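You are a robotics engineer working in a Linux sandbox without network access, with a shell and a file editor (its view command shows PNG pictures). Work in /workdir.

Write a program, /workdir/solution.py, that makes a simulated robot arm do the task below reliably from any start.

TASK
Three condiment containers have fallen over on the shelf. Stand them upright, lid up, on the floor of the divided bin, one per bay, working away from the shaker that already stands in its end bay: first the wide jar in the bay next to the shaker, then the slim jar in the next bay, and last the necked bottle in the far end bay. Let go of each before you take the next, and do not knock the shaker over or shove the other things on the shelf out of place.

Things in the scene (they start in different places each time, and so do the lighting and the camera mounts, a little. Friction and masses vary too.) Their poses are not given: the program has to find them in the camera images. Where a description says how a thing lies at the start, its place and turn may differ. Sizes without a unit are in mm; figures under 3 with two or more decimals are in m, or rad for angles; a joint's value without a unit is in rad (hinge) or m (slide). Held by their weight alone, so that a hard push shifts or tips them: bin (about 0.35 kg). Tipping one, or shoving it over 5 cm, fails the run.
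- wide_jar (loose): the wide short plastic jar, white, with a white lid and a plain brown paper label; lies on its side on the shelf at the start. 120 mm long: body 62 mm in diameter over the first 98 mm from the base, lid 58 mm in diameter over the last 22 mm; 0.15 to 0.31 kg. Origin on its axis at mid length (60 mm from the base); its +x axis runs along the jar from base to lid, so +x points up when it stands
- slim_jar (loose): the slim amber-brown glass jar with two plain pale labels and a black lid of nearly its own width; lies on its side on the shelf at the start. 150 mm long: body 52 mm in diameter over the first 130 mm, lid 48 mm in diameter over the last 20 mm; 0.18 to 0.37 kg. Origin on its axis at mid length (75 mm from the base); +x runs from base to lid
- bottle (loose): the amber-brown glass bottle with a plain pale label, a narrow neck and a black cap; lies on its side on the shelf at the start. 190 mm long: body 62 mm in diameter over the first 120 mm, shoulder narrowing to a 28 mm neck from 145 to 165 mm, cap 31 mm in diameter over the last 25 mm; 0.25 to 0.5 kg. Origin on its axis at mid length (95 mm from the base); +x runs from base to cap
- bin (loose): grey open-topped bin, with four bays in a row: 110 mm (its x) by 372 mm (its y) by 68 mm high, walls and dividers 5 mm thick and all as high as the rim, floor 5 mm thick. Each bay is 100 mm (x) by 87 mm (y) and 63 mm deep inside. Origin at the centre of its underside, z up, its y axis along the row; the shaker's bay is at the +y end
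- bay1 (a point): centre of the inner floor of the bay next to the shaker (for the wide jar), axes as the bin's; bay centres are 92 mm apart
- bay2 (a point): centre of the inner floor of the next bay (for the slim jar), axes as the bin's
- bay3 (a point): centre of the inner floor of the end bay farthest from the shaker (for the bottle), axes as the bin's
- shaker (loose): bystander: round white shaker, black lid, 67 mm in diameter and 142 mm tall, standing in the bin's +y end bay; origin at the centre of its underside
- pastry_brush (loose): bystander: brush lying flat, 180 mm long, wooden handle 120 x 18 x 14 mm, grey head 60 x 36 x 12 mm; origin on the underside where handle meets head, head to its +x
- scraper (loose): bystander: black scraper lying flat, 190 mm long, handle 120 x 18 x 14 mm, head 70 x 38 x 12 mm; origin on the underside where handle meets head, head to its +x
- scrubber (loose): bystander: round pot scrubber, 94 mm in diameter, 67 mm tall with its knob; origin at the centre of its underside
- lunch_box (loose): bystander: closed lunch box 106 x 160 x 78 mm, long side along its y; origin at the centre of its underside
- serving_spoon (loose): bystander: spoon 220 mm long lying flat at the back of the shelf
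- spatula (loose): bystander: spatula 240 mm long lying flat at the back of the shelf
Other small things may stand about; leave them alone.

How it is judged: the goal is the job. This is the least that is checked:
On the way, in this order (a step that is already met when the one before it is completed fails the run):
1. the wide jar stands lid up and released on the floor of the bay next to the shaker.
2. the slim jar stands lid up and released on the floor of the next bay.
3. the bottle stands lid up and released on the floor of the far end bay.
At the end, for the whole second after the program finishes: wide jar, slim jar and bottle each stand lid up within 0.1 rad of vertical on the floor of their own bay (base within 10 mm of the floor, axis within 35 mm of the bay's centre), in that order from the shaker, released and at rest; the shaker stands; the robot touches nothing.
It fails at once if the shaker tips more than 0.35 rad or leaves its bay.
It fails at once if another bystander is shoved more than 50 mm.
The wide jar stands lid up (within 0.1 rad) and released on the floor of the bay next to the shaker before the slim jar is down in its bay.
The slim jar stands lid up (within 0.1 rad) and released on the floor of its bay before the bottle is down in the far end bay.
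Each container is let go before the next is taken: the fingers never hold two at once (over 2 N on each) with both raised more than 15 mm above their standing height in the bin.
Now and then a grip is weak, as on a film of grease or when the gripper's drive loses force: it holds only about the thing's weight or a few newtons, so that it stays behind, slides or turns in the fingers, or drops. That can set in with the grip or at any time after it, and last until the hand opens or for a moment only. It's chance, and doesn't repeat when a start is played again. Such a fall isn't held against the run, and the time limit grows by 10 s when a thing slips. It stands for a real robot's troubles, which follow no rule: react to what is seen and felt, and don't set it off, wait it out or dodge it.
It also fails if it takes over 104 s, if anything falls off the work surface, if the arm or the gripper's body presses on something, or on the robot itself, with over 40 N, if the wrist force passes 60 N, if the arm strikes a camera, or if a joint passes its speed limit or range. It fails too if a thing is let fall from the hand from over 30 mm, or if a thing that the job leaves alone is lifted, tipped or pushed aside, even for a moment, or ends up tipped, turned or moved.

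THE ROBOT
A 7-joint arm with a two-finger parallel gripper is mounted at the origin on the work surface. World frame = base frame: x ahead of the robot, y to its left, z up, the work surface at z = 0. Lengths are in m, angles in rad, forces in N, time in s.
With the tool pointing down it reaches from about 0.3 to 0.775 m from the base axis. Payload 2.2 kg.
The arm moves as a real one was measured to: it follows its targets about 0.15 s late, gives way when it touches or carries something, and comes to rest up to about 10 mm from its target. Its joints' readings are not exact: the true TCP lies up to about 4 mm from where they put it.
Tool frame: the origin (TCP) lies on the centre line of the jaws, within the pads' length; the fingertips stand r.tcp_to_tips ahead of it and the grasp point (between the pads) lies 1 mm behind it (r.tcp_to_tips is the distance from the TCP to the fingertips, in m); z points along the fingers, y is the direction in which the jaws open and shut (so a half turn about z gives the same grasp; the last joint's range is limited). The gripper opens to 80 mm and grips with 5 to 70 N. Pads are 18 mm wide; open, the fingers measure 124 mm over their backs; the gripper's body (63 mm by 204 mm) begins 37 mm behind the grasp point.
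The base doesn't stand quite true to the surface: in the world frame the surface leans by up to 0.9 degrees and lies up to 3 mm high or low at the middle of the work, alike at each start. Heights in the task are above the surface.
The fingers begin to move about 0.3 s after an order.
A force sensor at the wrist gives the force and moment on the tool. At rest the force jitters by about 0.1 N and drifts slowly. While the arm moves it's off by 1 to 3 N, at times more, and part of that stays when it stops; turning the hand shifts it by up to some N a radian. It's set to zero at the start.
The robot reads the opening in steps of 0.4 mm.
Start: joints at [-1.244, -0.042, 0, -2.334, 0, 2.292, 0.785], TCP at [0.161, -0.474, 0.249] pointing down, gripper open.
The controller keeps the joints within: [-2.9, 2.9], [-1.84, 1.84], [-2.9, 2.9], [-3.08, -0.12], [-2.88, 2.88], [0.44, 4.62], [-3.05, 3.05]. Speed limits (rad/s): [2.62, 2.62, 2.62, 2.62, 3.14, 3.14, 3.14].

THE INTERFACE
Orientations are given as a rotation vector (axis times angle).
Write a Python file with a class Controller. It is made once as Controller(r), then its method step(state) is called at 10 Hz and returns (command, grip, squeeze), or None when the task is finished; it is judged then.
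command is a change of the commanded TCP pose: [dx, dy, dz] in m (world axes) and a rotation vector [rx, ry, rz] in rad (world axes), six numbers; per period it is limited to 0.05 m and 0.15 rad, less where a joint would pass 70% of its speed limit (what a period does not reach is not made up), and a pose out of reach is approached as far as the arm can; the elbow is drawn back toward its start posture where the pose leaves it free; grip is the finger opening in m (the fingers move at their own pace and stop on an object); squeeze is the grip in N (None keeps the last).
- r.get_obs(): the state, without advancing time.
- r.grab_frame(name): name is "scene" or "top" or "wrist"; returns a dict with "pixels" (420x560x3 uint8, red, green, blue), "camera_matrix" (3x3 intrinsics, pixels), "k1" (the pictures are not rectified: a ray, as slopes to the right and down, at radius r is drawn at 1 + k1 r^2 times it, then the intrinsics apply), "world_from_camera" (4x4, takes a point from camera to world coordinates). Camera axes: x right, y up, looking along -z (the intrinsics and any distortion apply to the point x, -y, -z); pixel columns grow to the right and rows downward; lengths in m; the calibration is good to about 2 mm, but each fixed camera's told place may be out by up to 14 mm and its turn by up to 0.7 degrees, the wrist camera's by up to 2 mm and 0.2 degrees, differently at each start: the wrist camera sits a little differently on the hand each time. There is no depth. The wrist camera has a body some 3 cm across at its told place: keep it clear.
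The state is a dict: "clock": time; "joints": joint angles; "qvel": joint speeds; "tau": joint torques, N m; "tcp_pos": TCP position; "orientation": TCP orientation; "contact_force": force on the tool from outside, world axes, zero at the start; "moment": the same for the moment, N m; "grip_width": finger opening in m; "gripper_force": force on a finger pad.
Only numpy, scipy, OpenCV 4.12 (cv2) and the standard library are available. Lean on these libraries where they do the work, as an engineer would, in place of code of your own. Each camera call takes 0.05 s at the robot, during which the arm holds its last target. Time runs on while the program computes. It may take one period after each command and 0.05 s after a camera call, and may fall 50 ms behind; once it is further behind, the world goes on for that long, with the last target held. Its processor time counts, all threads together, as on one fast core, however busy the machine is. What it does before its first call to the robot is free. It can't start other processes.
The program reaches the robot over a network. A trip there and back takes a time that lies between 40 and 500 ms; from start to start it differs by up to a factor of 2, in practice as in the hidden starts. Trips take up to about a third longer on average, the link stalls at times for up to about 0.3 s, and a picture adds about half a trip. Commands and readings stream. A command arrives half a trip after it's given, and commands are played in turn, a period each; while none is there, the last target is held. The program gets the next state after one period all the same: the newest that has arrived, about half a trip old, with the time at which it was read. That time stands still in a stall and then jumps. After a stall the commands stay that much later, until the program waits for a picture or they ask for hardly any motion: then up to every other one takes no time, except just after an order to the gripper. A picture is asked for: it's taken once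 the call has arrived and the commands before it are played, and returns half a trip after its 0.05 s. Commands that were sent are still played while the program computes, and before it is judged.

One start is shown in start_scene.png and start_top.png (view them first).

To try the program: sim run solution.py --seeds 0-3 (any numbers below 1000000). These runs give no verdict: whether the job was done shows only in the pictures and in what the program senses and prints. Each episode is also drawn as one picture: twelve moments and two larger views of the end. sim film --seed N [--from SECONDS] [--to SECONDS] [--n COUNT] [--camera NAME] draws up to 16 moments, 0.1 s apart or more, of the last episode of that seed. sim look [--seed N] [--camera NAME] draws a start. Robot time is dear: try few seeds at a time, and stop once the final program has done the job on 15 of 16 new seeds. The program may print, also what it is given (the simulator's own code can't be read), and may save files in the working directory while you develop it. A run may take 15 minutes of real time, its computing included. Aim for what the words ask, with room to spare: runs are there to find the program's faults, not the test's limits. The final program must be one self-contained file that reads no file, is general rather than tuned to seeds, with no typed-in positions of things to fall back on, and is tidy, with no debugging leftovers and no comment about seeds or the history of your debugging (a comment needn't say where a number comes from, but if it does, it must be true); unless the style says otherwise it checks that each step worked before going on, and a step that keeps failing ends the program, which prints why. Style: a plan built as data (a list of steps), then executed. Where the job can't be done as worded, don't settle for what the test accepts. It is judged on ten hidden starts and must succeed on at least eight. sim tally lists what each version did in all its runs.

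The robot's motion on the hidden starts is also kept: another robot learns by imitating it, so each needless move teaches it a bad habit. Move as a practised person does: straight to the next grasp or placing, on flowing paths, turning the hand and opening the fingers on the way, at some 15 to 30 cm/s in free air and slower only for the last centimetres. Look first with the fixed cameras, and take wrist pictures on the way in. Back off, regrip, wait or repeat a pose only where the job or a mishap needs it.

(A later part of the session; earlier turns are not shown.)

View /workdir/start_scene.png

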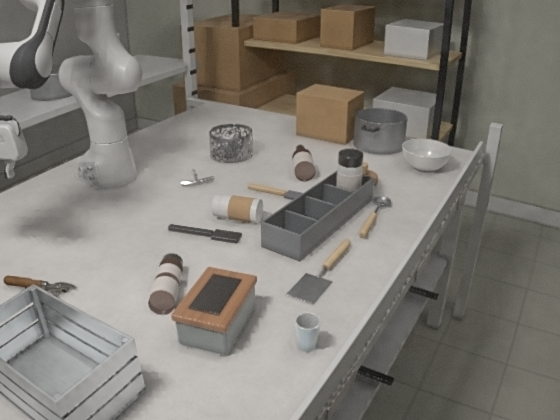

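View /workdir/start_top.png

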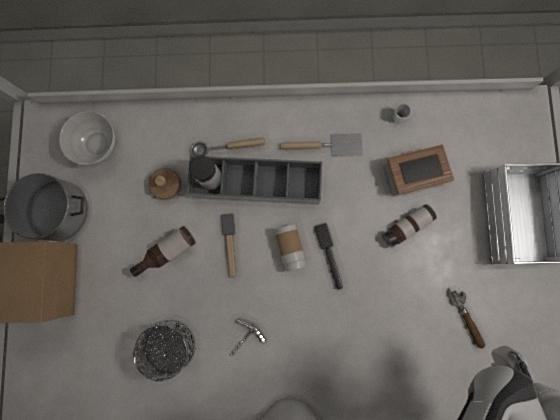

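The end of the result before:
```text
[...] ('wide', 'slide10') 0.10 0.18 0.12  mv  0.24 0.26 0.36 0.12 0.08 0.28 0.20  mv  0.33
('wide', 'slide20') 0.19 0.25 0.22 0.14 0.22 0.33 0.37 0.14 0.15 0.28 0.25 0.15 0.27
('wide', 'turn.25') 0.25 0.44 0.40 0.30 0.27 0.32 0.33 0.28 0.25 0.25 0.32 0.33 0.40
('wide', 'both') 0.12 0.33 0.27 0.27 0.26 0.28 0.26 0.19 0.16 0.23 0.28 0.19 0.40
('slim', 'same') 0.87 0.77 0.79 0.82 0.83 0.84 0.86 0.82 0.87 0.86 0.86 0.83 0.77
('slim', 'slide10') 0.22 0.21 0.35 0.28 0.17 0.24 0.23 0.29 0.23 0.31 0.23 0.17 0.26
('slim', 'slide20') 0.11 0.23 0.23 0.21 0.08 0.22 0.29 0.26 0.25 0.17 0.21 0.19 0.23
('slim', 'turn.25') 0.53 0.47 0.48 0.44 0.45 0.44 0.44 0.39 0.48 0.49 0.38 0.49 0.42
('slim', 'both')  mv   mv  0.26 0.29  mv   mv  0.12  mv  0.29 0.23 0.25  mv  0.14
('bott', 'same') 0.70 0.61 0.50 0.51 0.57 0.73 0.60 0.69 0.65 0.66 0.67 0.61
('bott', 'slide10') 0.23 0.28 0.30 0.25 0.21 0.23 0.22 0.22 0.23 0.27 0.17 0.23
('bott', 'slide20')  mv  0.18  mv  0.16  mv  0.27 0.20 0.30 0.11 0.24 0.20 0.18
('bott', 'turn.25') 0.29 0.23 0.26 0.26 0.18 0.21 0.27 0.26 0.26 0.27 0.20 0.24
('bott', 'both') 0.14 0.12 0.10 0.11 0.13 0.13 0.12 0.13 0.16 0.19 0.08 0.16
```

```bash
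cd /workdir && cat parts/a_head.py parts/b_vision.py
```

```bash
cd /workdir && cat parts/c_arm.py
```

```bash
cd /workdir && cat parts/d_ctrl.py; cat rec.py run.py show.py
```

```text
"""Stand three fallen condiment containers upright in the bays of a divided bin.

The job is the list PLAN; Controller executes it step by step and checks each step.

Seeing:   banded models of the containers and a wire model of the bin are found by colour in
          the fixed cameras and then fitted to edges, most exactly in the wrist camera.
Handling: a container is gripped across its body near the lid with the hand leaning a little
          toward the lid, and is turned upright on the way to its bay. Grasp, placing and route
          are chosen by clearance from the other things and by the arm's joint ranges.
"""
import itertools
from collections import deque, namedtuple
from dataclasses import dataclass
from functools import cached_property

import cv2
import numpy as np
from scipy import ndimage
from scipy.interpolate import BSpline
from scipy.spatial.transform import Rotation

cv2.setNumThreads(1)

X, Y, Z = np.eye(3)


# ---------------------------------------------------------------- the things and the job

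# A way to hold a container: how far the hand leans toward the lid, where the pads go (from the
# base), how far they stay short of the axis, and how much less it is liked than the best way.
Grip = namedtuple("Grip", "lean at short penalty")


@dataclass(frozen=True)
class Container:
    """A solid of revolution about its x axis, with its origin at the centre of its base."""
    name: str
    bay: int
    bands: tuple        # (from, to, radius at from, radius at to, colour), from base to lid
    grips: tuple

    @property
    def length(self):
        return self.bands[-1][1]

    @property
    def radius(self):
        return self.bands[0][2]

    @property
    def telling_band(self):
        """The longest band whose colour stands out from the table's."""
        return max((band for band in self.bands if band[4] in ("tan", "amber")),
                   key=lambda band: band[1] - band[0])

    def radius_at(self, along):
        stations = [s for band in self.bands for s in band[:2]]
        radii = [r for band in self.bands for r in band[2:4]]
        return np.interp(along, stations, radii, left=0.0, right=0.0)


WIDE_JAR = Container("wide jar", 1, bands=(
    (0.0000, 0.0140, 0.0310, 0.0310, "pale"),
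    (0.0140, 0.0745, 0.0314, 0.0314, "tan"),
    (0.0745, 0.0980, 0.0310, 0.0310, "pale"),
    (0.0980, 0.1200, 0.0290, 0.0290, "pale"),
), grips=(Grip(0.35, 0.091, 0.003, 0.0), Grip(0.8, 0.112, 0.0, 3.0), Grip(1.57, 0.109, 0.0, 0.0)))
SLIM_JAR = Container("slim jar", 2, bands=(
    (0.0000, 0.0135, 0.0260, 0.0260, "amber"),
    (0.0135, 0.0600, 0.0265, 0.0265, "pale"),
    (0.0600, 0.0740, 0.0260, 0.0260, "amber"),
    (0.0740, 0.1050, 0.0265, 0.0265, "pale"),
    (0.1050, 0.1300, 0.0260, 0.0260, "amber"),
    (0.1300, 0.1500, 0.0235, 0.0235, "black"),
), grips=(Grip(0.35, 0.116, 0.002, 0.0), Grip(0.17, 0.113, 0.001, 1.5), Grip(0.6, 0.121, 0.004, 2.0),
          Grip(1.57, 0.122, 0.0, 0.0)))
BOTTLE = Container("bottle", 3, bands=(
    (0.0000, 0.0140, 0.0310, 0.0310, "amber"),
    (0.0140, 0.0860, 0.0315, 0.0315, "pale"),
    (0.0860, 0.1200, 0.0310, 0.0310, "amber"),
    (0.1200, 0.1450, 0.0310, 0.0140, "amber"),
    (0.1450, 0.1650, 0.0140, 0.0140, "amber"),
    (0.1650, 0.1900, 0.0150, 0.0150, "black"),
), grips=(Grip(0.35, 0.106, 0.002, 0.0), Grip(0.17, 0.106, 0.002, 1.5), Grip(1.57, 0.178, 0.0, 0.0)))
CONTAINERS = (WIDE_JAR, SLIM_JAR, BOTTLE)

BIN_HALF = np.array([0.055, 0.186])
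BAY_HALF = np.array([0.050, 0.0435])
BIN_HEIGHT, BIN_FLOOR = 0.068, 0.005
BAY_Y = (0.138, 0.046, -0.046, -0.138)      # bay 0 holds the shaker
SHAKER_RADIUS, SHAKER_HEIGHT = 0.0335, 0.142

# Wooden bystanders: the size and height of what shows from above, and the (half length,
# half width, corner radius, height) of each part.
WOODEN = {"lunch box": ((0.160, 0.106), 0.078, ((0.080, 0.053, 0.004, 0.078),)),
          "scrubber": ((0.094, 0.094), 0.025, ((0.047, 0.047, 0.047, 0.042), (0.02, 0.02, 0.02, 0.067)))}

# A step names a method of Controller; it raises Mishap when its own check fails.
Step = namedtuple("Step", "action thing")
HANDLING = ("reach", "grip", "bring", "lower", "release", "confirm")
RECOVERY = ("find_again", *HANDLING)        # replaces what is left of a container's steps
PLAN = [Step("survey", None)] + [Step(action, thing) for thing in CONTAINERS for action in HANDLING]
MAX_MISHAPS = 5                             # per container


class Mishap(Exception):
    """A step did not work."""


# ---------------------------------------------------------------- geometry

def unit(v):
    return v / (np.linalg.norm(v, axis=-1, keepdims=True) + 1e-12)


def frame(rotation, position):
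    """The 4x4 pose made of a rotation matrix and a position."""
    pose = np.eye(4)
    pose[:3, :3], pose[:3, 3] = rotation, position
    return pose


def carry(pose, points):
    """Points given in the frame `pose`, in its parent's coordinates."""
    return points @ pose[:3, :3].T + pose[:3, 3]


def about(axis, angle):
    return Rotation.from_rotvec(np.asarray(axis) * angle).as_matrix()


def axis_frame(base, axis):
    """A container's pose from its base and axis, with its y axis level."""
    side = unit(np.cross(Z, axis)) if abs(axis[2]) < 0.9999 else Y
    side = unit(side - axis * (side @ axis))
    return frame(np.column_stack([axis, side, np.cross(axis, side)]), base)


def heading(v):
    return np.arctan2(v[1], v[0])


def signed_distance(a, b):
    """Distance to the quadrant a < 0, b < 0; negative inside it."""
    return np.hypot(np.maximum(a, 0), np.maximum(b, 0)) + np.minimum(np.maximum(a, b), 0)


def ramp(x, low, high):
    return np.clip((x - low) / (high - low), 0.0, 1.0)


# ---------------------------------------------------------------- pictures

# Typical (log red/green, log green/blue, log brightness) of each surface relative to the table.
LOOKS = {"table": (0.0, 0.0, -0.1), "pale": (0.0, 0.0, -0.1), "tan": (0.28, 0.28, -0.2),
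         "amber": (0.45, 0.15, -0.9), "black": (0.0, 0.0, -1.1), "bin": (0.0, -0.03, -0.8)}
LOOK_WEIGHTS = np.array([1.5, 1.5, 1.0])
MASKS = ("table", "pale", "tan", "amber", "black")


class View:
    """One picture with its calibration, and its colours relative to the table's."""

    def __init__(self, shot, shift=0.0):
        self.pose = np.array(shot["world_from_camera"], float)
        self.pose[:3, 3] += shift
        self.eye = self.pose[:3, 3]
        self.matrix, self.k1 = np.array(shot["camera_matrix"], float), shot["k1"]
        rgb = cv2.GaussianBlur(shot["pixels"].astype(np.float32), (0, 0), 0.6) + 4
        self.clear = np.zeros(rgb.shape[:2], np.uint8)
        self.clear[3:-3, 3:-3] = 1
        middle = rgb[100:340:4, 90:470:4].reshape(-1, 3)
        rgb /= np.median(middle[middle[:, 1] >= np.percentile(middle[:, 1], 30)], axis=0)
        log = cv2.log(rgb)
        self.looks = cv2.merge([log[..., 0] - log[..., 1], log[..., 1] - log[..., 2],
                                cv2.transform(rgb, np.array([[0.3, 0.59, 0.11]]))])

    @cached_property
    def masks(self):
        """How well each pixel fits each colour in MASKS, from 0 to 1."""
        red, yellow, light = cv2.split(self.looks)
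        warm = ramp(red, 0.045, 0.105)
        return np.stack([1 - warm,
                         (1 - warm) * ramp(light, 0.45, 0.7),
                         warm * ramp(yellow, 0.02, 0.07) * ramp(light, 0.3, 0.45),
                         warm * ramp(light, 0.95, 0.7),
                         (1 - 0.7 * warm) * ramp(light, 0.7, 0.45)])

    def project(self, points):
        """Pixels of world points; those behind the camera land outside the picture."""
        local = (points - self.eye) @ self.pose[:3, :3]
        slope = local[..., :2] * (1, -1) / np.maximum(-local[..., 2:], 1e-3)
        squared = np.minimum(slope[..., :1] ** 2 + slope[..., 1:] ** 2, 1.2)
        return slope * (1 + self.k1 * squared) * self.matrix[0, 0] + self.matrix[:2, 2]

    def cover(self, corners):
        """Leaves out the part of the picture that a convex body with these corners fills."""
        cv2.fillConvexPoly(self.clear, cv2.convexHull(self.project(corners).astype(np.int32)), 0)

    def shows(self, pixels):
        flat = pixels.reshape(-1, 2)
        rows, columns = self.clear.shape
        return self.clear[np.clip(flat[:, 1], 0, rows - 1).astype(int),
                          np.clip(flat[:, 0], 0, columns - 1).astype(int)].reshape(pixels.shape[:-1]) > 0

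    def at_height(self, pixels, z):
        """World points where the rays through the pixels reach the height(s) z."""
        slope = cv2.undistortPoints(np.asarray(pixels, float).reshape(-1, 1, 2), self.matrix,
                                    np.array([self.k1, 0, 0, 0])).reshape(-1, 2)
        ray = np.column_stack([slope * (1, -1), -np.ones(len(slope))]) @ self.pose[:3, :3].T
        return self.eye + ray * ((z - self.eye[2]) / ray[:, 2])[:, None]

    def sample(self, image, pixels):
        return cv2.remap(image, pixels.astype(np.float32), None, cv2.INTER_LINEAR,
                         borderMode=cv2.BORDER_REPLICATE)


# ---------------------------------------------------------------- fitting models to edges

# Points on a model's edges, in its frame: the edge's direction, a direction that leads across
# it, and the change of colour expected in crossing (zero: any change of brightness).
Edges = namedtuple("Edges", "points along across change")
Fit = namedtuple("Fit", "pose score seen")


def edge_run(points, along, across, inner, outer):
    change = unit((np.array(LOOKS[outer]) - LOOKS[inner]) * LOOK_WEIGHTS)
    return np.stack(np.broadcast_arrays(points, along, across, change))


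def container_edges(thing, eye):
    """The outline and band borders of a container as seen from `eye` (in its frame)."""
    distance = max(np.hypot(eye[1], eye[2]), 1e-6)
    facing = np.array([0, eye[1], eye[2]]) / distance
    side = np.cross(X, facing)

    def radial(angle):
        return np.outer(np.cos(angle), facing) + np.outer(np.sin(angle), side)

    def ring(at, radius, angle, across, inner, outer):
        out = radial(angle)
        return edge_run(at * X + radius * out, np.cross(X, out),
                        out if across is None else across, inner, outer)

    def limb(radius, slope=0.0, at=0.0):
        return np.arccos(np.clip((radius + slope * (eye[0] - at)) / distance, -1, 1))

    runs, arc = [], np.linspace(-0.8, 0.8, 11)
    for start, end, r0, r1, colour in thing.bands:
        at = np.linspace(start + 0.003, end - 0.003, max(2, round((end - start) / 0.005)))
        slope = (r1 - r0) / (end - start)
        radius = r0 + slope * (at - start)
        angle = limb(radius, slope, at)
        if 0 < angle[0] < np.pi:
            for out in (radial(angle), radial(-angle)):
                runs.append(edge_run(np.outer(at, X) + radius[:, None] * out, X + slope * out,
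                                     out, colour, "table"))
    for below, above in zip(thing.bands, thing.bands[1:]):
        radius = above[2] if eye[0] > above[0] else below[3]
        if (below[4] != above[4] or below[3] != above[2]) and radius < distance:
            runs.append(ring(above[0], radius, arc * limb(radius), X, below[4], above[4]))
    for at, radius, colour, sign in ((0.0, thing.radius, thing.bands[0][4], -1),
                                     (thing.length, *thing.bands[-1][3:], 1)):
        if sign * (eye[0] - at) > 0:
            far = np.pi + np.linspace(-0.95, 0.95, 17 if np.linalg.norm(eye - at * X) > 0.13 else 45) * (np.pi - limb(radius))
            matt = colour != "black"        # a lid's top may glare
            runs.append(ring(at, radius, far, None, colour if matt else "table", "table"))
        elif radius < distance:
            runs.append(ring(at, radius, arc * limb(radius), sign * X, colour, "table"))
    edges = np.concatenate(runs, axis=1)
    sight = edges[0, :, None] + unit(eye - edges[0])[:, None] * np.arange(1, 12)[:, None] * 0.008
    hidden = np.hypot(sight[..., 1], sight[..., 2]) < thing.radius_at(sight[..., 0]) - 0.001
    return Edges(*edges[:, ~hidden.any(axis=1)])


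def bin_edges(eye):
    """The bin's outline and the mouths of its bays as seen from `eye` (in its frame)."""
    def line(a, b, across, inner, outer):
        count = round(np.linalg.norm(b - a) / (0.008 if eye[2] > 0.5 else 0.005))
        return edge_run(np.linspace(a, b, count + 2)[1:-1], unit(b - a), across, inner, outer)

    runs, rim = [], BIN_HEIGHT * Z
    for normal in (X, Y, -X, -Y):
        along = np.cross(Z, normal)
        middle, half = normal * (abs(normal[:2]) @ BIN_HALF), along * (abs(along[:2]) @ BIN_HALF)
        if (eye - middle) @ normal > 0.08 * (eye[2] - BIN_HEIGHT):
            runs.append(line(middle - half, middle + half, normal, "bin", "table"))
        else:
            runs.append(line(middle - half + rim, middle + half + rim, normal, "bin", "table"))
        middle, half = normal * (abs(normal[:2]) @ BAY_HALF), along * (abs(along[:2]) @ BAY_HALF)
        for y in BAY_Y:
            centre = middle + y * Y + rim
            runs.append(line(centre - half, centre + half, normal, "black", "bin"))
    return Edges(*np.concatenate(runs, axis=1))


def scan_edges(view, edges, pose, reach, hides):
    """Looks up to `reach` pixels to either side of each model edge that the picture shows.

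    Returns the edge points, how many pixels each moves across its edge per metre, and for each
    pixel of the scan how strongly the colour changes there in the expected way.
    """
    points = carry(pose, edges.points)
    pixels = view.project(points)
    keep = view.shows(pixels) & ~hides(view, points)
    if not keep.any():
        return np.zeros((0, 3)), np.zeros((0, 3)), np.zeros((0, 2 * reach + 1))
    points, pixels, change = points[keep], pixels[keep], edges.change[keep]
    slopes = (view.project(points[:, None] + 1e-4 * np.eye(3)) - pixels[:, None]) / 1e-4
    along, across = (np.einsum("ni,nij->nj", v[keep] @ pose[:3, :3].T, slopes)
                     for v in (edges.along, edges.across))
    normal = unit(along[:, ::-1] * (1, -1))
    normal *= np.where((normal * across).sum(axis=1) < 0, -1, 1)[:, None]

    steps = np.arange(-reach - 2, reach + 3)
    profile = view.sample(view.looks, pixels[:, None] + normal[:, None] * steps[:, None])
    profile[..., 2] /= profile[..., 2].mean(axis=1, keepdims=True)
    jump = profile[:, 3:-1] - profile[:, 1:-3] + 0.5 * (profile[:, 4:] - profile[:, :-4])
    jump = jump * LOOK_WEIGHTS / 1.5
    line = profile[:, 2:-2, 2] - (profile[:, 4:, 2] + profile[:, :-4, 2]) / 2
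    response = np.where(change.any(axis=1)[:, None], np.einsum("nkc,nc->nk", jump, change),
                        np.maximum(1.5 * abs(jump[..., 2]), 2.5 * abs(line)))
    return points, np.einsum("nij,nj->ni", slopes, normal), response


def vote(rows, response, spread):
    """The move within about `spread` that puts most edges on a change of colour.

    A random search that narrows around its best tries, so that it is not caught by the nearest
< truncated lines 330-358 >
...(spread))

    def moved(move):
        turn = about(axes @ move[3:], 1.0) @ guess[:3, :3]
        return frame(turn, centre + axes @ move[:3] - turn @ pivot)

    def scan(pose, reach):
        points, slope, response = map(np.concatenate, zip(*(
            scan_edges(view, model(carry(np.linalg.inv(pose), view.eye)), pose, reach, hides)
            for view in views)))
        lever = points - carry(pose, pivot)
        return np.hstack([slope @ axes, np.cross(lever, slope) @ axes]), response

    per_metre = max(view.matrix[0, 0] / np.linalg.norm(centre - view.eye) for view in views)
    rows, response = scan(guess, int(np.clip(3.5 * spread[:3].max() * per_metre, 6, 70)))
    if len(rows) < 10:
        return Fit(guess, 0.0, 0)
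    move = vote(rows, response, spread)
    for reach in (6, 4, 3):
        rows, response = scan(moved(move), reach)
        nearness = np.exp(-0.5 * (np.arange(1 - reach, reach) / (0.7 * reach)) ** 2)
        at = np.argmax(np.tanh(response[:, 1:-1] / 0.4) * nearness, axis=1) + 1
        left, peak, right = (response[np.arange(len(at)), at + k] for k in (-1, 0, 1))
        offset = at - reach + np.clip(
            0.5 * (left - right) / np.minimum(left + right - 2 * peak, -1e-6), -1, 1)
        strength, step = ramp(peak, 0.02, 0.22), np.zeros(6)
        for tolerance in reach * np.array([0.8, 0.45, 0.3]):
            weight = strength / (1 + ((offset - rows @ step) / tolerance) ** 2) ** 2
            weighted = rows.T * weight / 3.0
            step = np.linalg.solve(weighted @ rows + prior, weighted @ offset - prior @ move)
        move = move + step
    agreement = strength * np.exp(-0.5 * ((offset - rows @ step) / 1.2) ** 2)
    return Fit(moved(move), agreement.sum() / max(len(agreement), 20), len(agreement))


def fit_container(thing, guess, views, spread, **options):
    options.setdefault("pivot", thing.length / 2 * X)
    return fit_edges(lambda eye: container_edges(thing, eye), guess, views, spread, **options)


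# ---------------------------------------------------------------- finding things by colour

def colour_match(thing, bases, axes, view, hides=nothing_hidden):
    """How well the colours in a picture agree with each of many poses of a container, 0 to 1."""
    groups = []     # (mask, [(along, toward the camera, sideways)])
    for start, end, r0, r1, colour in thing.bands:
        stations = start + (end - start) * np.array([0.2, 0.5, 0.8] if end - start > 0.04 else [0.5])
        groups.append((colour, [(s, thing.radius_at(s) * np.cos(a), thing.radius_at(s) * np.sin(a))
                                for s in stations for a in (-0.8, 0.0, 0.8)]))
    for sign in (-1, 1):
        groups.append(("table", [(s, 0, sign * (thing.radius_at(s) + 0.009))
                                 for s in np.linspace(0.05, 0.9, 6) * thing.length]))
    facing = view.eye - bases - axes * thing.length / 2
    facing = unit(facing - axes * (facing * axes).sum(axis=1, keepdims=True))
    basis = np.stack([axes, facing, np.cross(axes, facing)], axis=1)
    total = 0.0
    for colour, spots in groups:
        points = bases[:, None] + np.array(spots) @ basis
        pixels = view.project(points)
        value = view.sample(view.masks[MASKS.index(colour)], pixels)
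        shown = view.shows(pixels) & ~hides(view, points.reshape(-1, 3)).reshape(value.shape)
        total += np.log(0.05 + 0.95 * ((value * shown).sum(axis=1) + 0.13) / (shown.sum(axis=1) + 0.2))
    return np.exp(total / len(groups))


def best_apart(match, bases, axes, distance, angle, keep):
    """Indices of the best matching poses, no two of them within both `distance` and `angle`."""
    match, chosen = match.copy(), []
    while len(chosen) < keep and match.max() > 0:
        chosen.append(best := np.argmax(match))
        match[(np.linalg.norm(bases - bases[best], axis=1) < distance)
              & (axes @ axes[best] > np.cos(angle))] = 0
    return chosen


def in_workspace(points):
    return (points[:, 0] > 0.15) & (np.hypot(points[:, 0], points[:, 1]) < 0.85)


def search_container(thing, view, axes, floors, hides=nothing_hidden):
    """A few poses of a container that fit the colours in a picture.

    Its telling band is put on each spot of that colour, with each of the directions `axes`,
    resting on each of the heights `floors`.
    """
    start, end, radius, _, colour = thing.telling_band
    stride = max(2, round(0.008 * view.matrix[0, 0] / view.eye[2]))
    mask = view.masks[MASKS.index(colour)] * view.clear
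    spots = np.argwhere(mask[::stride, ::stride] > 0.6)[:, ::-1] * stride
    if len(spots):
        spots = spots[in_workspace(view.at_height(spots, radius))]
    if not len(spots):
        return []

    def place(spots, axes, floors):
        spot, axis, floor = (grid.ravel() for grid in np.meshgrid(
            np.arange(len(spots)), np.arange(len(axes)), floors))
        axes, middle = axes[axis], (start + end) / 2
        height = (floor + thing.radius * np.hypot(axes[:, 0], axes[:, 1]) + middle * axes[:, 2]
                  + thing.length * np.maximum(-axes[:, 2], 0))
        bases = view.at_height(spots[spot], height) - axes * middle
        return colour_match(thing, bases, axes, view, hides), bases, axes, spot

    spots = spots[::1 + len(spots) // 600]
    match, _, _, spot = place(spots, axes[::3], floors[:1])
    promising = np.argsort(-ndimage.maximum(match, spot, np.arange(len(spots))))[:70]
    match, bases, axes, _ = place(spots[promising], axes, floors)
    return [axis_frame(bases[k], axes[k]) for k in best_apart(match, bases, axes, 0.035, 0.45, 6)]


def patchiness(thing, pose, view, hides):
    """How unevenly bright a container's pale parts are along its length; tells lid from base."""
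    at = np.concatenate([np.arange(start + 0.004, end - 0.003, 0.003)
                         for start, end, _, _, colour in thing.bands if colour == "pale"])
    facing = unit(carry(np.linalg.inv(pose), view.eye) * (0, 1, 1))
    points = np.stack([carry(pose, np.outer(at, X) + np.outer(thing.radius_at(at), about(X, a) @ facing))
                       for a in (-0.6, -0.3, 0.0, 0.3, 0.6)])
    pixels = view.project(points)
    shown = (view.shows(pixels) & ~hides(view, points.reshape(-1, 3)).reshape(5, -1)).all(axis=0)
    light = np.log(view.sample(view.looks, pixels)[:, shown, 2]).mean(axis=0)
    return light.std() if shown.sum() > 3 else 0.1


def judge(thing, fit, views, hides=nothing_hidden):
    """A fit scored by its colours as well as its edges."""
    base, axis = fit.pose[None, :3, 3], fit.pose[None, :3, 0]
    match = np.mean([colour_match(thing, base, axis, view, hides)[0]
                     / (1 + 3 * patchiness(thing, fit.pose, view, hides)) for view in views])
    return fit._replace(score=fit.score * match)


LEVEL_AXES = np.array([about(Z, a) @ X for a in np.radians(np.arange(0, 360, 10))])


def find_lying(thing, top, scene):
    """Fits of a container that lies on the table, the best first.

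    The top picture finds it; the scene picture has a say where that leaves a doubt.
    """
    def fit(pose, view):
        spread = (0.006, 0.006, 0.002, 0.005, 0.005, 0.1)
        return judge(thing, fit_container(thing, pose, [view], spread), [view])

    fits = [fit(pose, top) for pose in search_container(thing, top, LEVEL_AXES, [0.0])]
    fits = [f for f in fits if f.score > max(other.score for other in fits) - 0.1]
    if len(fits) > 1:
        fits.sort(key=lambda f: -f.score - 0.5 * fit(f.pose, scene).score)
    return fits


ANY_AXES = np.array([about(Z, a) @ about(Y, -np.radians(rise)) @ X
                     for rise, count in ((90, 1), (0, 36), (25, 18), (-25, 18), (60, 12), (74, 8))
                     for a in np.linspace(0, 2 * np.pi, count, endpoint=False)])


def find_anyhow(thing, view, bin_pose, hides):
    """The best fit of a container that lies, leans or stands on the table or the bin."""
    fits = [Fit(None, 0.0, 0)]
    for pose in search_container(thing, view, ANY_AXES, bin_pose[2, 3] + np.array([0, BIN_HEIGHT]), hides):
        leans = 0.1 < abs(pose[2, 0]) < 0.99
        spread = (0.007, 0.007, 0.008, 0.1, 0.1, 0.1) if leans else (0.007, 0.007, 0.004, 0.04, 0.04, 0.1)
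        fit = judge(thing, fit_container(thing, pose, [view], spread, hides=hides), [view], hides)
        outline = carry(np.linalg.inv(bin_pose), container_outline(thing, fit.pose))
        by_bin = signed_distance(*(abs(outline[:, :2]) - BIN_HALF).T).min() < 0.02
        if by_bin or outline[:, 2].min() < 0.03:
            fits.append(fit._replace(score=fit.score * (0.85 if leans and not by_bin else 1.0)))
    return max(fits, key=lambda fit: fit.score)


def centred(held):
    """A container's pose in the tool frame, squared up between the pads."""
    axis = unit(held[:3, 0] * (1, 0, 1))
    return frame(np.column_stack([axis, Y, np.cross(axis, Y)]), held[:3, 3] * (1, 0, 1))


def fit_held(thing, held, tool, views, slack=1.0):
    """Fits a container that is about at `held` in the tool frame; it can turn about the pads."""
    spread = np.array([0.002 * slack, 0.0012, 0.002 * slack, 0.005, 0.03 * slack, 0.005])
    return fit_container(thing, tool @ held, views, spread, pivot=np.linalg.inv(held)[:3, 3],
                         axes=tool[:3, :3])


def search_held(thing, tool, wrist, scene, hides):
    """Fits a container that has slid or turned between the pads."""
    turn, at, short = (grid.ravel() for grid in np.meshgrid(
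        np.arange(-0.3, np.pi + 0.3, 0.08), np.arange(0.07, thing.length + 0.008, 0.004),
        np.arange(-0.012, 0.013, 0.004)))
    axes = np.column_stack([np.cos(turn), 0 * turn, -np.sin(turn)])
    bases = np.cross(Y, axes) * -short[:, None] - axes * at[:, None]
    match = colour_match(thing, carry(tool, bases), axes @ tool[:3, :3].T, scene, hides)
    fits = []
    for k in best_apart(match, bases, axes, 0.012, 0.2, 6):
        fit = fit_held(thing, centred(axis_frame(bases[k], axes[k])), tool, [scene], slack=2.0)
        fits.append(judge(thing, fit, [scene], hides))
    best = max(fits, key=lambda fit: fit.score)
    close = fit_held(thing, centred(np.linalg.inv(tool) @ best.pose), tool, [wrist], slack=1.5)
    return best._replace(pose=close.pose) if close.score > 0.5 else best


PLAN_CELL = 0.004
PLAN_GRID = np.stack(np.meshgrid(np.arange(0.1, 0.92, PLAN_CELL), np.arange(-0.7, 0.7, PLAN_CELL),
                                 [0.0], indexing="ij"), axis=-1)[:, :, 0]


def find_bin(top):
    """The bin, as the darkest rectangle of its size in the top picture."""
    dark = ramp(top.sample(top.looks[..., 2], top.project(PLAN_GRID + 0.7 * BIN_HEIGHT * Z)),
                0.85, 0.45)
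    inner = np.round(2 * BIN_HALF[::-1] / PLAN_CELL).astype(int)
    size, guesses = dark.shape[::-1], []
    for yaw in np.arange(-0.5, 0.51, 0.05):
        warp = cv2.getRotationMatrix2D((size[0] / 2, size[1] / 2), -np.degrees(yaw), 1.0)
        turned = cv2.warpAffine(dark, warp, size)
        contrast = cv2.blur(turned, tuple(inner)) - 0.8 * cv2.blur(turned, tuple(inner + 10))
        _, value, _, place = cv2.minMaxLoc(contrast)
        cell = cv2.invertAffineTransform(warp) @ (*place, 1)
        guesses.append((value, frame(about(Z, yaw), PLAN_GRID[0, 0] + PLAN_CELL * np.r_[cell[::-1], 0])))
    guess = max(guesses, key=lambda g: g[0])[1]
    return fit_edges(bin_edges, guess, [top], (0.008, 0.006, 0.002, 0.003, 0.003, 0.04))


# An upright prism with rounded corners that stands for an obstacle.
Block = namedtuple("Block", "x y yaw half_x half_y rounding top")


def bin_corners(bin_pose):
    return carry(bin_pose, np.array(list(itertools.product(
        *((-half, half) for half in BIN_HALF), (0, BIN_HEIGHT)))))


def container_outline(thing, pose):
    turn = np.linspace(0, 2 * np.pi, 12, endpoint=False)
    circle = np.column_stack([0 * turn, np.cos(turn), np.sin(turn)])
    return carry(pose, np.vstack([at * X + radius * circle for band in thing.bands
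                                  for at, radius in zip(band[:2], band[2:4])]))


def block_corners(block):
    half = np.array([block.half_x, block.half_y]) + block.rounding
    return carry(frame(about(Z, block.yaw), (block.x, block.y, 0)),
                 np.array(list(itertools.product(*zip(-half, half), (0, block.top)))))


def find_clutter(top, known):
    """Blocks for what is neither bare table nor one of the bodies `known` by their corners.

    Heights cannot be seen from above: the wooden bystanders are told by their size; of the rest,
    narrow things are taken to be flat and bulky ones tall.
    """
    def disc(size):
        return cv2.getStructuringElement(cv2.MORPH_ELLIPSE, (size, size))

    def outlines(mask):
        return cv2.findContours(mask, cv2.RETR_EXTERNAL, cv2.CHAIN_APPROX_SIMPLE)[0]

    def solid(mask, bodies):
        mask = mask.astype(np.uint8)
        for corners in bodies:
            hull = cv2.convexHull(top.project(corners).astype(np.int32))
            cv2.polylines(cv2.fillConvexPoly(mask, hull, 0), [hull], True, 0, 5)
        mask = cv2.morphologyEx(cv2.morphologyEx(mask, cv2.MORPH_CLOSE, disc(3)), cv2.MORPH_OPEN, disc(3))
        return cv2.drawContours(mask, [o for o in outlines(mask) if cv2.contourArea(o) < 8000], -1, 1, -1)

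    def rectangle(outline, height):
        (x, y), size, angle = cv2.minAreaRect(top.at_height(outline, height)[:, :2].astype(np.float32))
        return x, y, np.radians(angle + 90 * (size[1] > size[0])), np.sort(size)[::-1]

    red, yellow, light = cv2.split(top.looks)
    blocks = []
    for outline in outlines(cv2.morphologyEx(solid(red > 0.08, known), cv2.MORPH_OPEN, disc(11))):
        for expected, height, parts in WOODEN.values():
            x, y, yaw, size = rectangle(outline, height)
            if abs(size - expected).max() < 0.014:
                blocks += [Block(x, y, yaw, a - corner, b - corner, corner, h) for a, b, corner, h in parts]

    table = cv2.medianBlur(np.clip(light * 128, 0, 255).astype(np.uint8), 61) / 128
    speckled = cv2.medianBlur(np.clip(abs(light - cv2.medianBlur(light, 5)) / table * 2000, 0, 255)
                              .astype(np.uint8), 13) > 45
    busy = solid((red > 0.07) | (yellow < -0.06) | (light < 0.52 * table) | speckled,
                 known + [block_corners(block) for block in blocks])
    bulky = cv2.morphologyEx(busy, cv2.MORPH_OPEN, disc(19))
    for mask, height in ((bulky, 0.1), (busy & (1 - cv2.dilate(bulky, disc(7))), 0.015)):
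        for outline in outlines(mask):
            x, y, yaw, size = rectangle(outline, 0.0)
            half = size / 2 + 0.004
            if cv2.contourArea(outline) > 25 and half[0] < 0.2:
                if mask is not bulky and 0.045 < half[0] < 0.075: # a handle whose head does not show
                    half += (0.055, 0.005)
                blocks.append(Block(x, y, yaw, *(half - half[1] / 2), half[1] / 2, height))
    return [block for block in blocks if in_workspace(block_corners(block)).any()]
```

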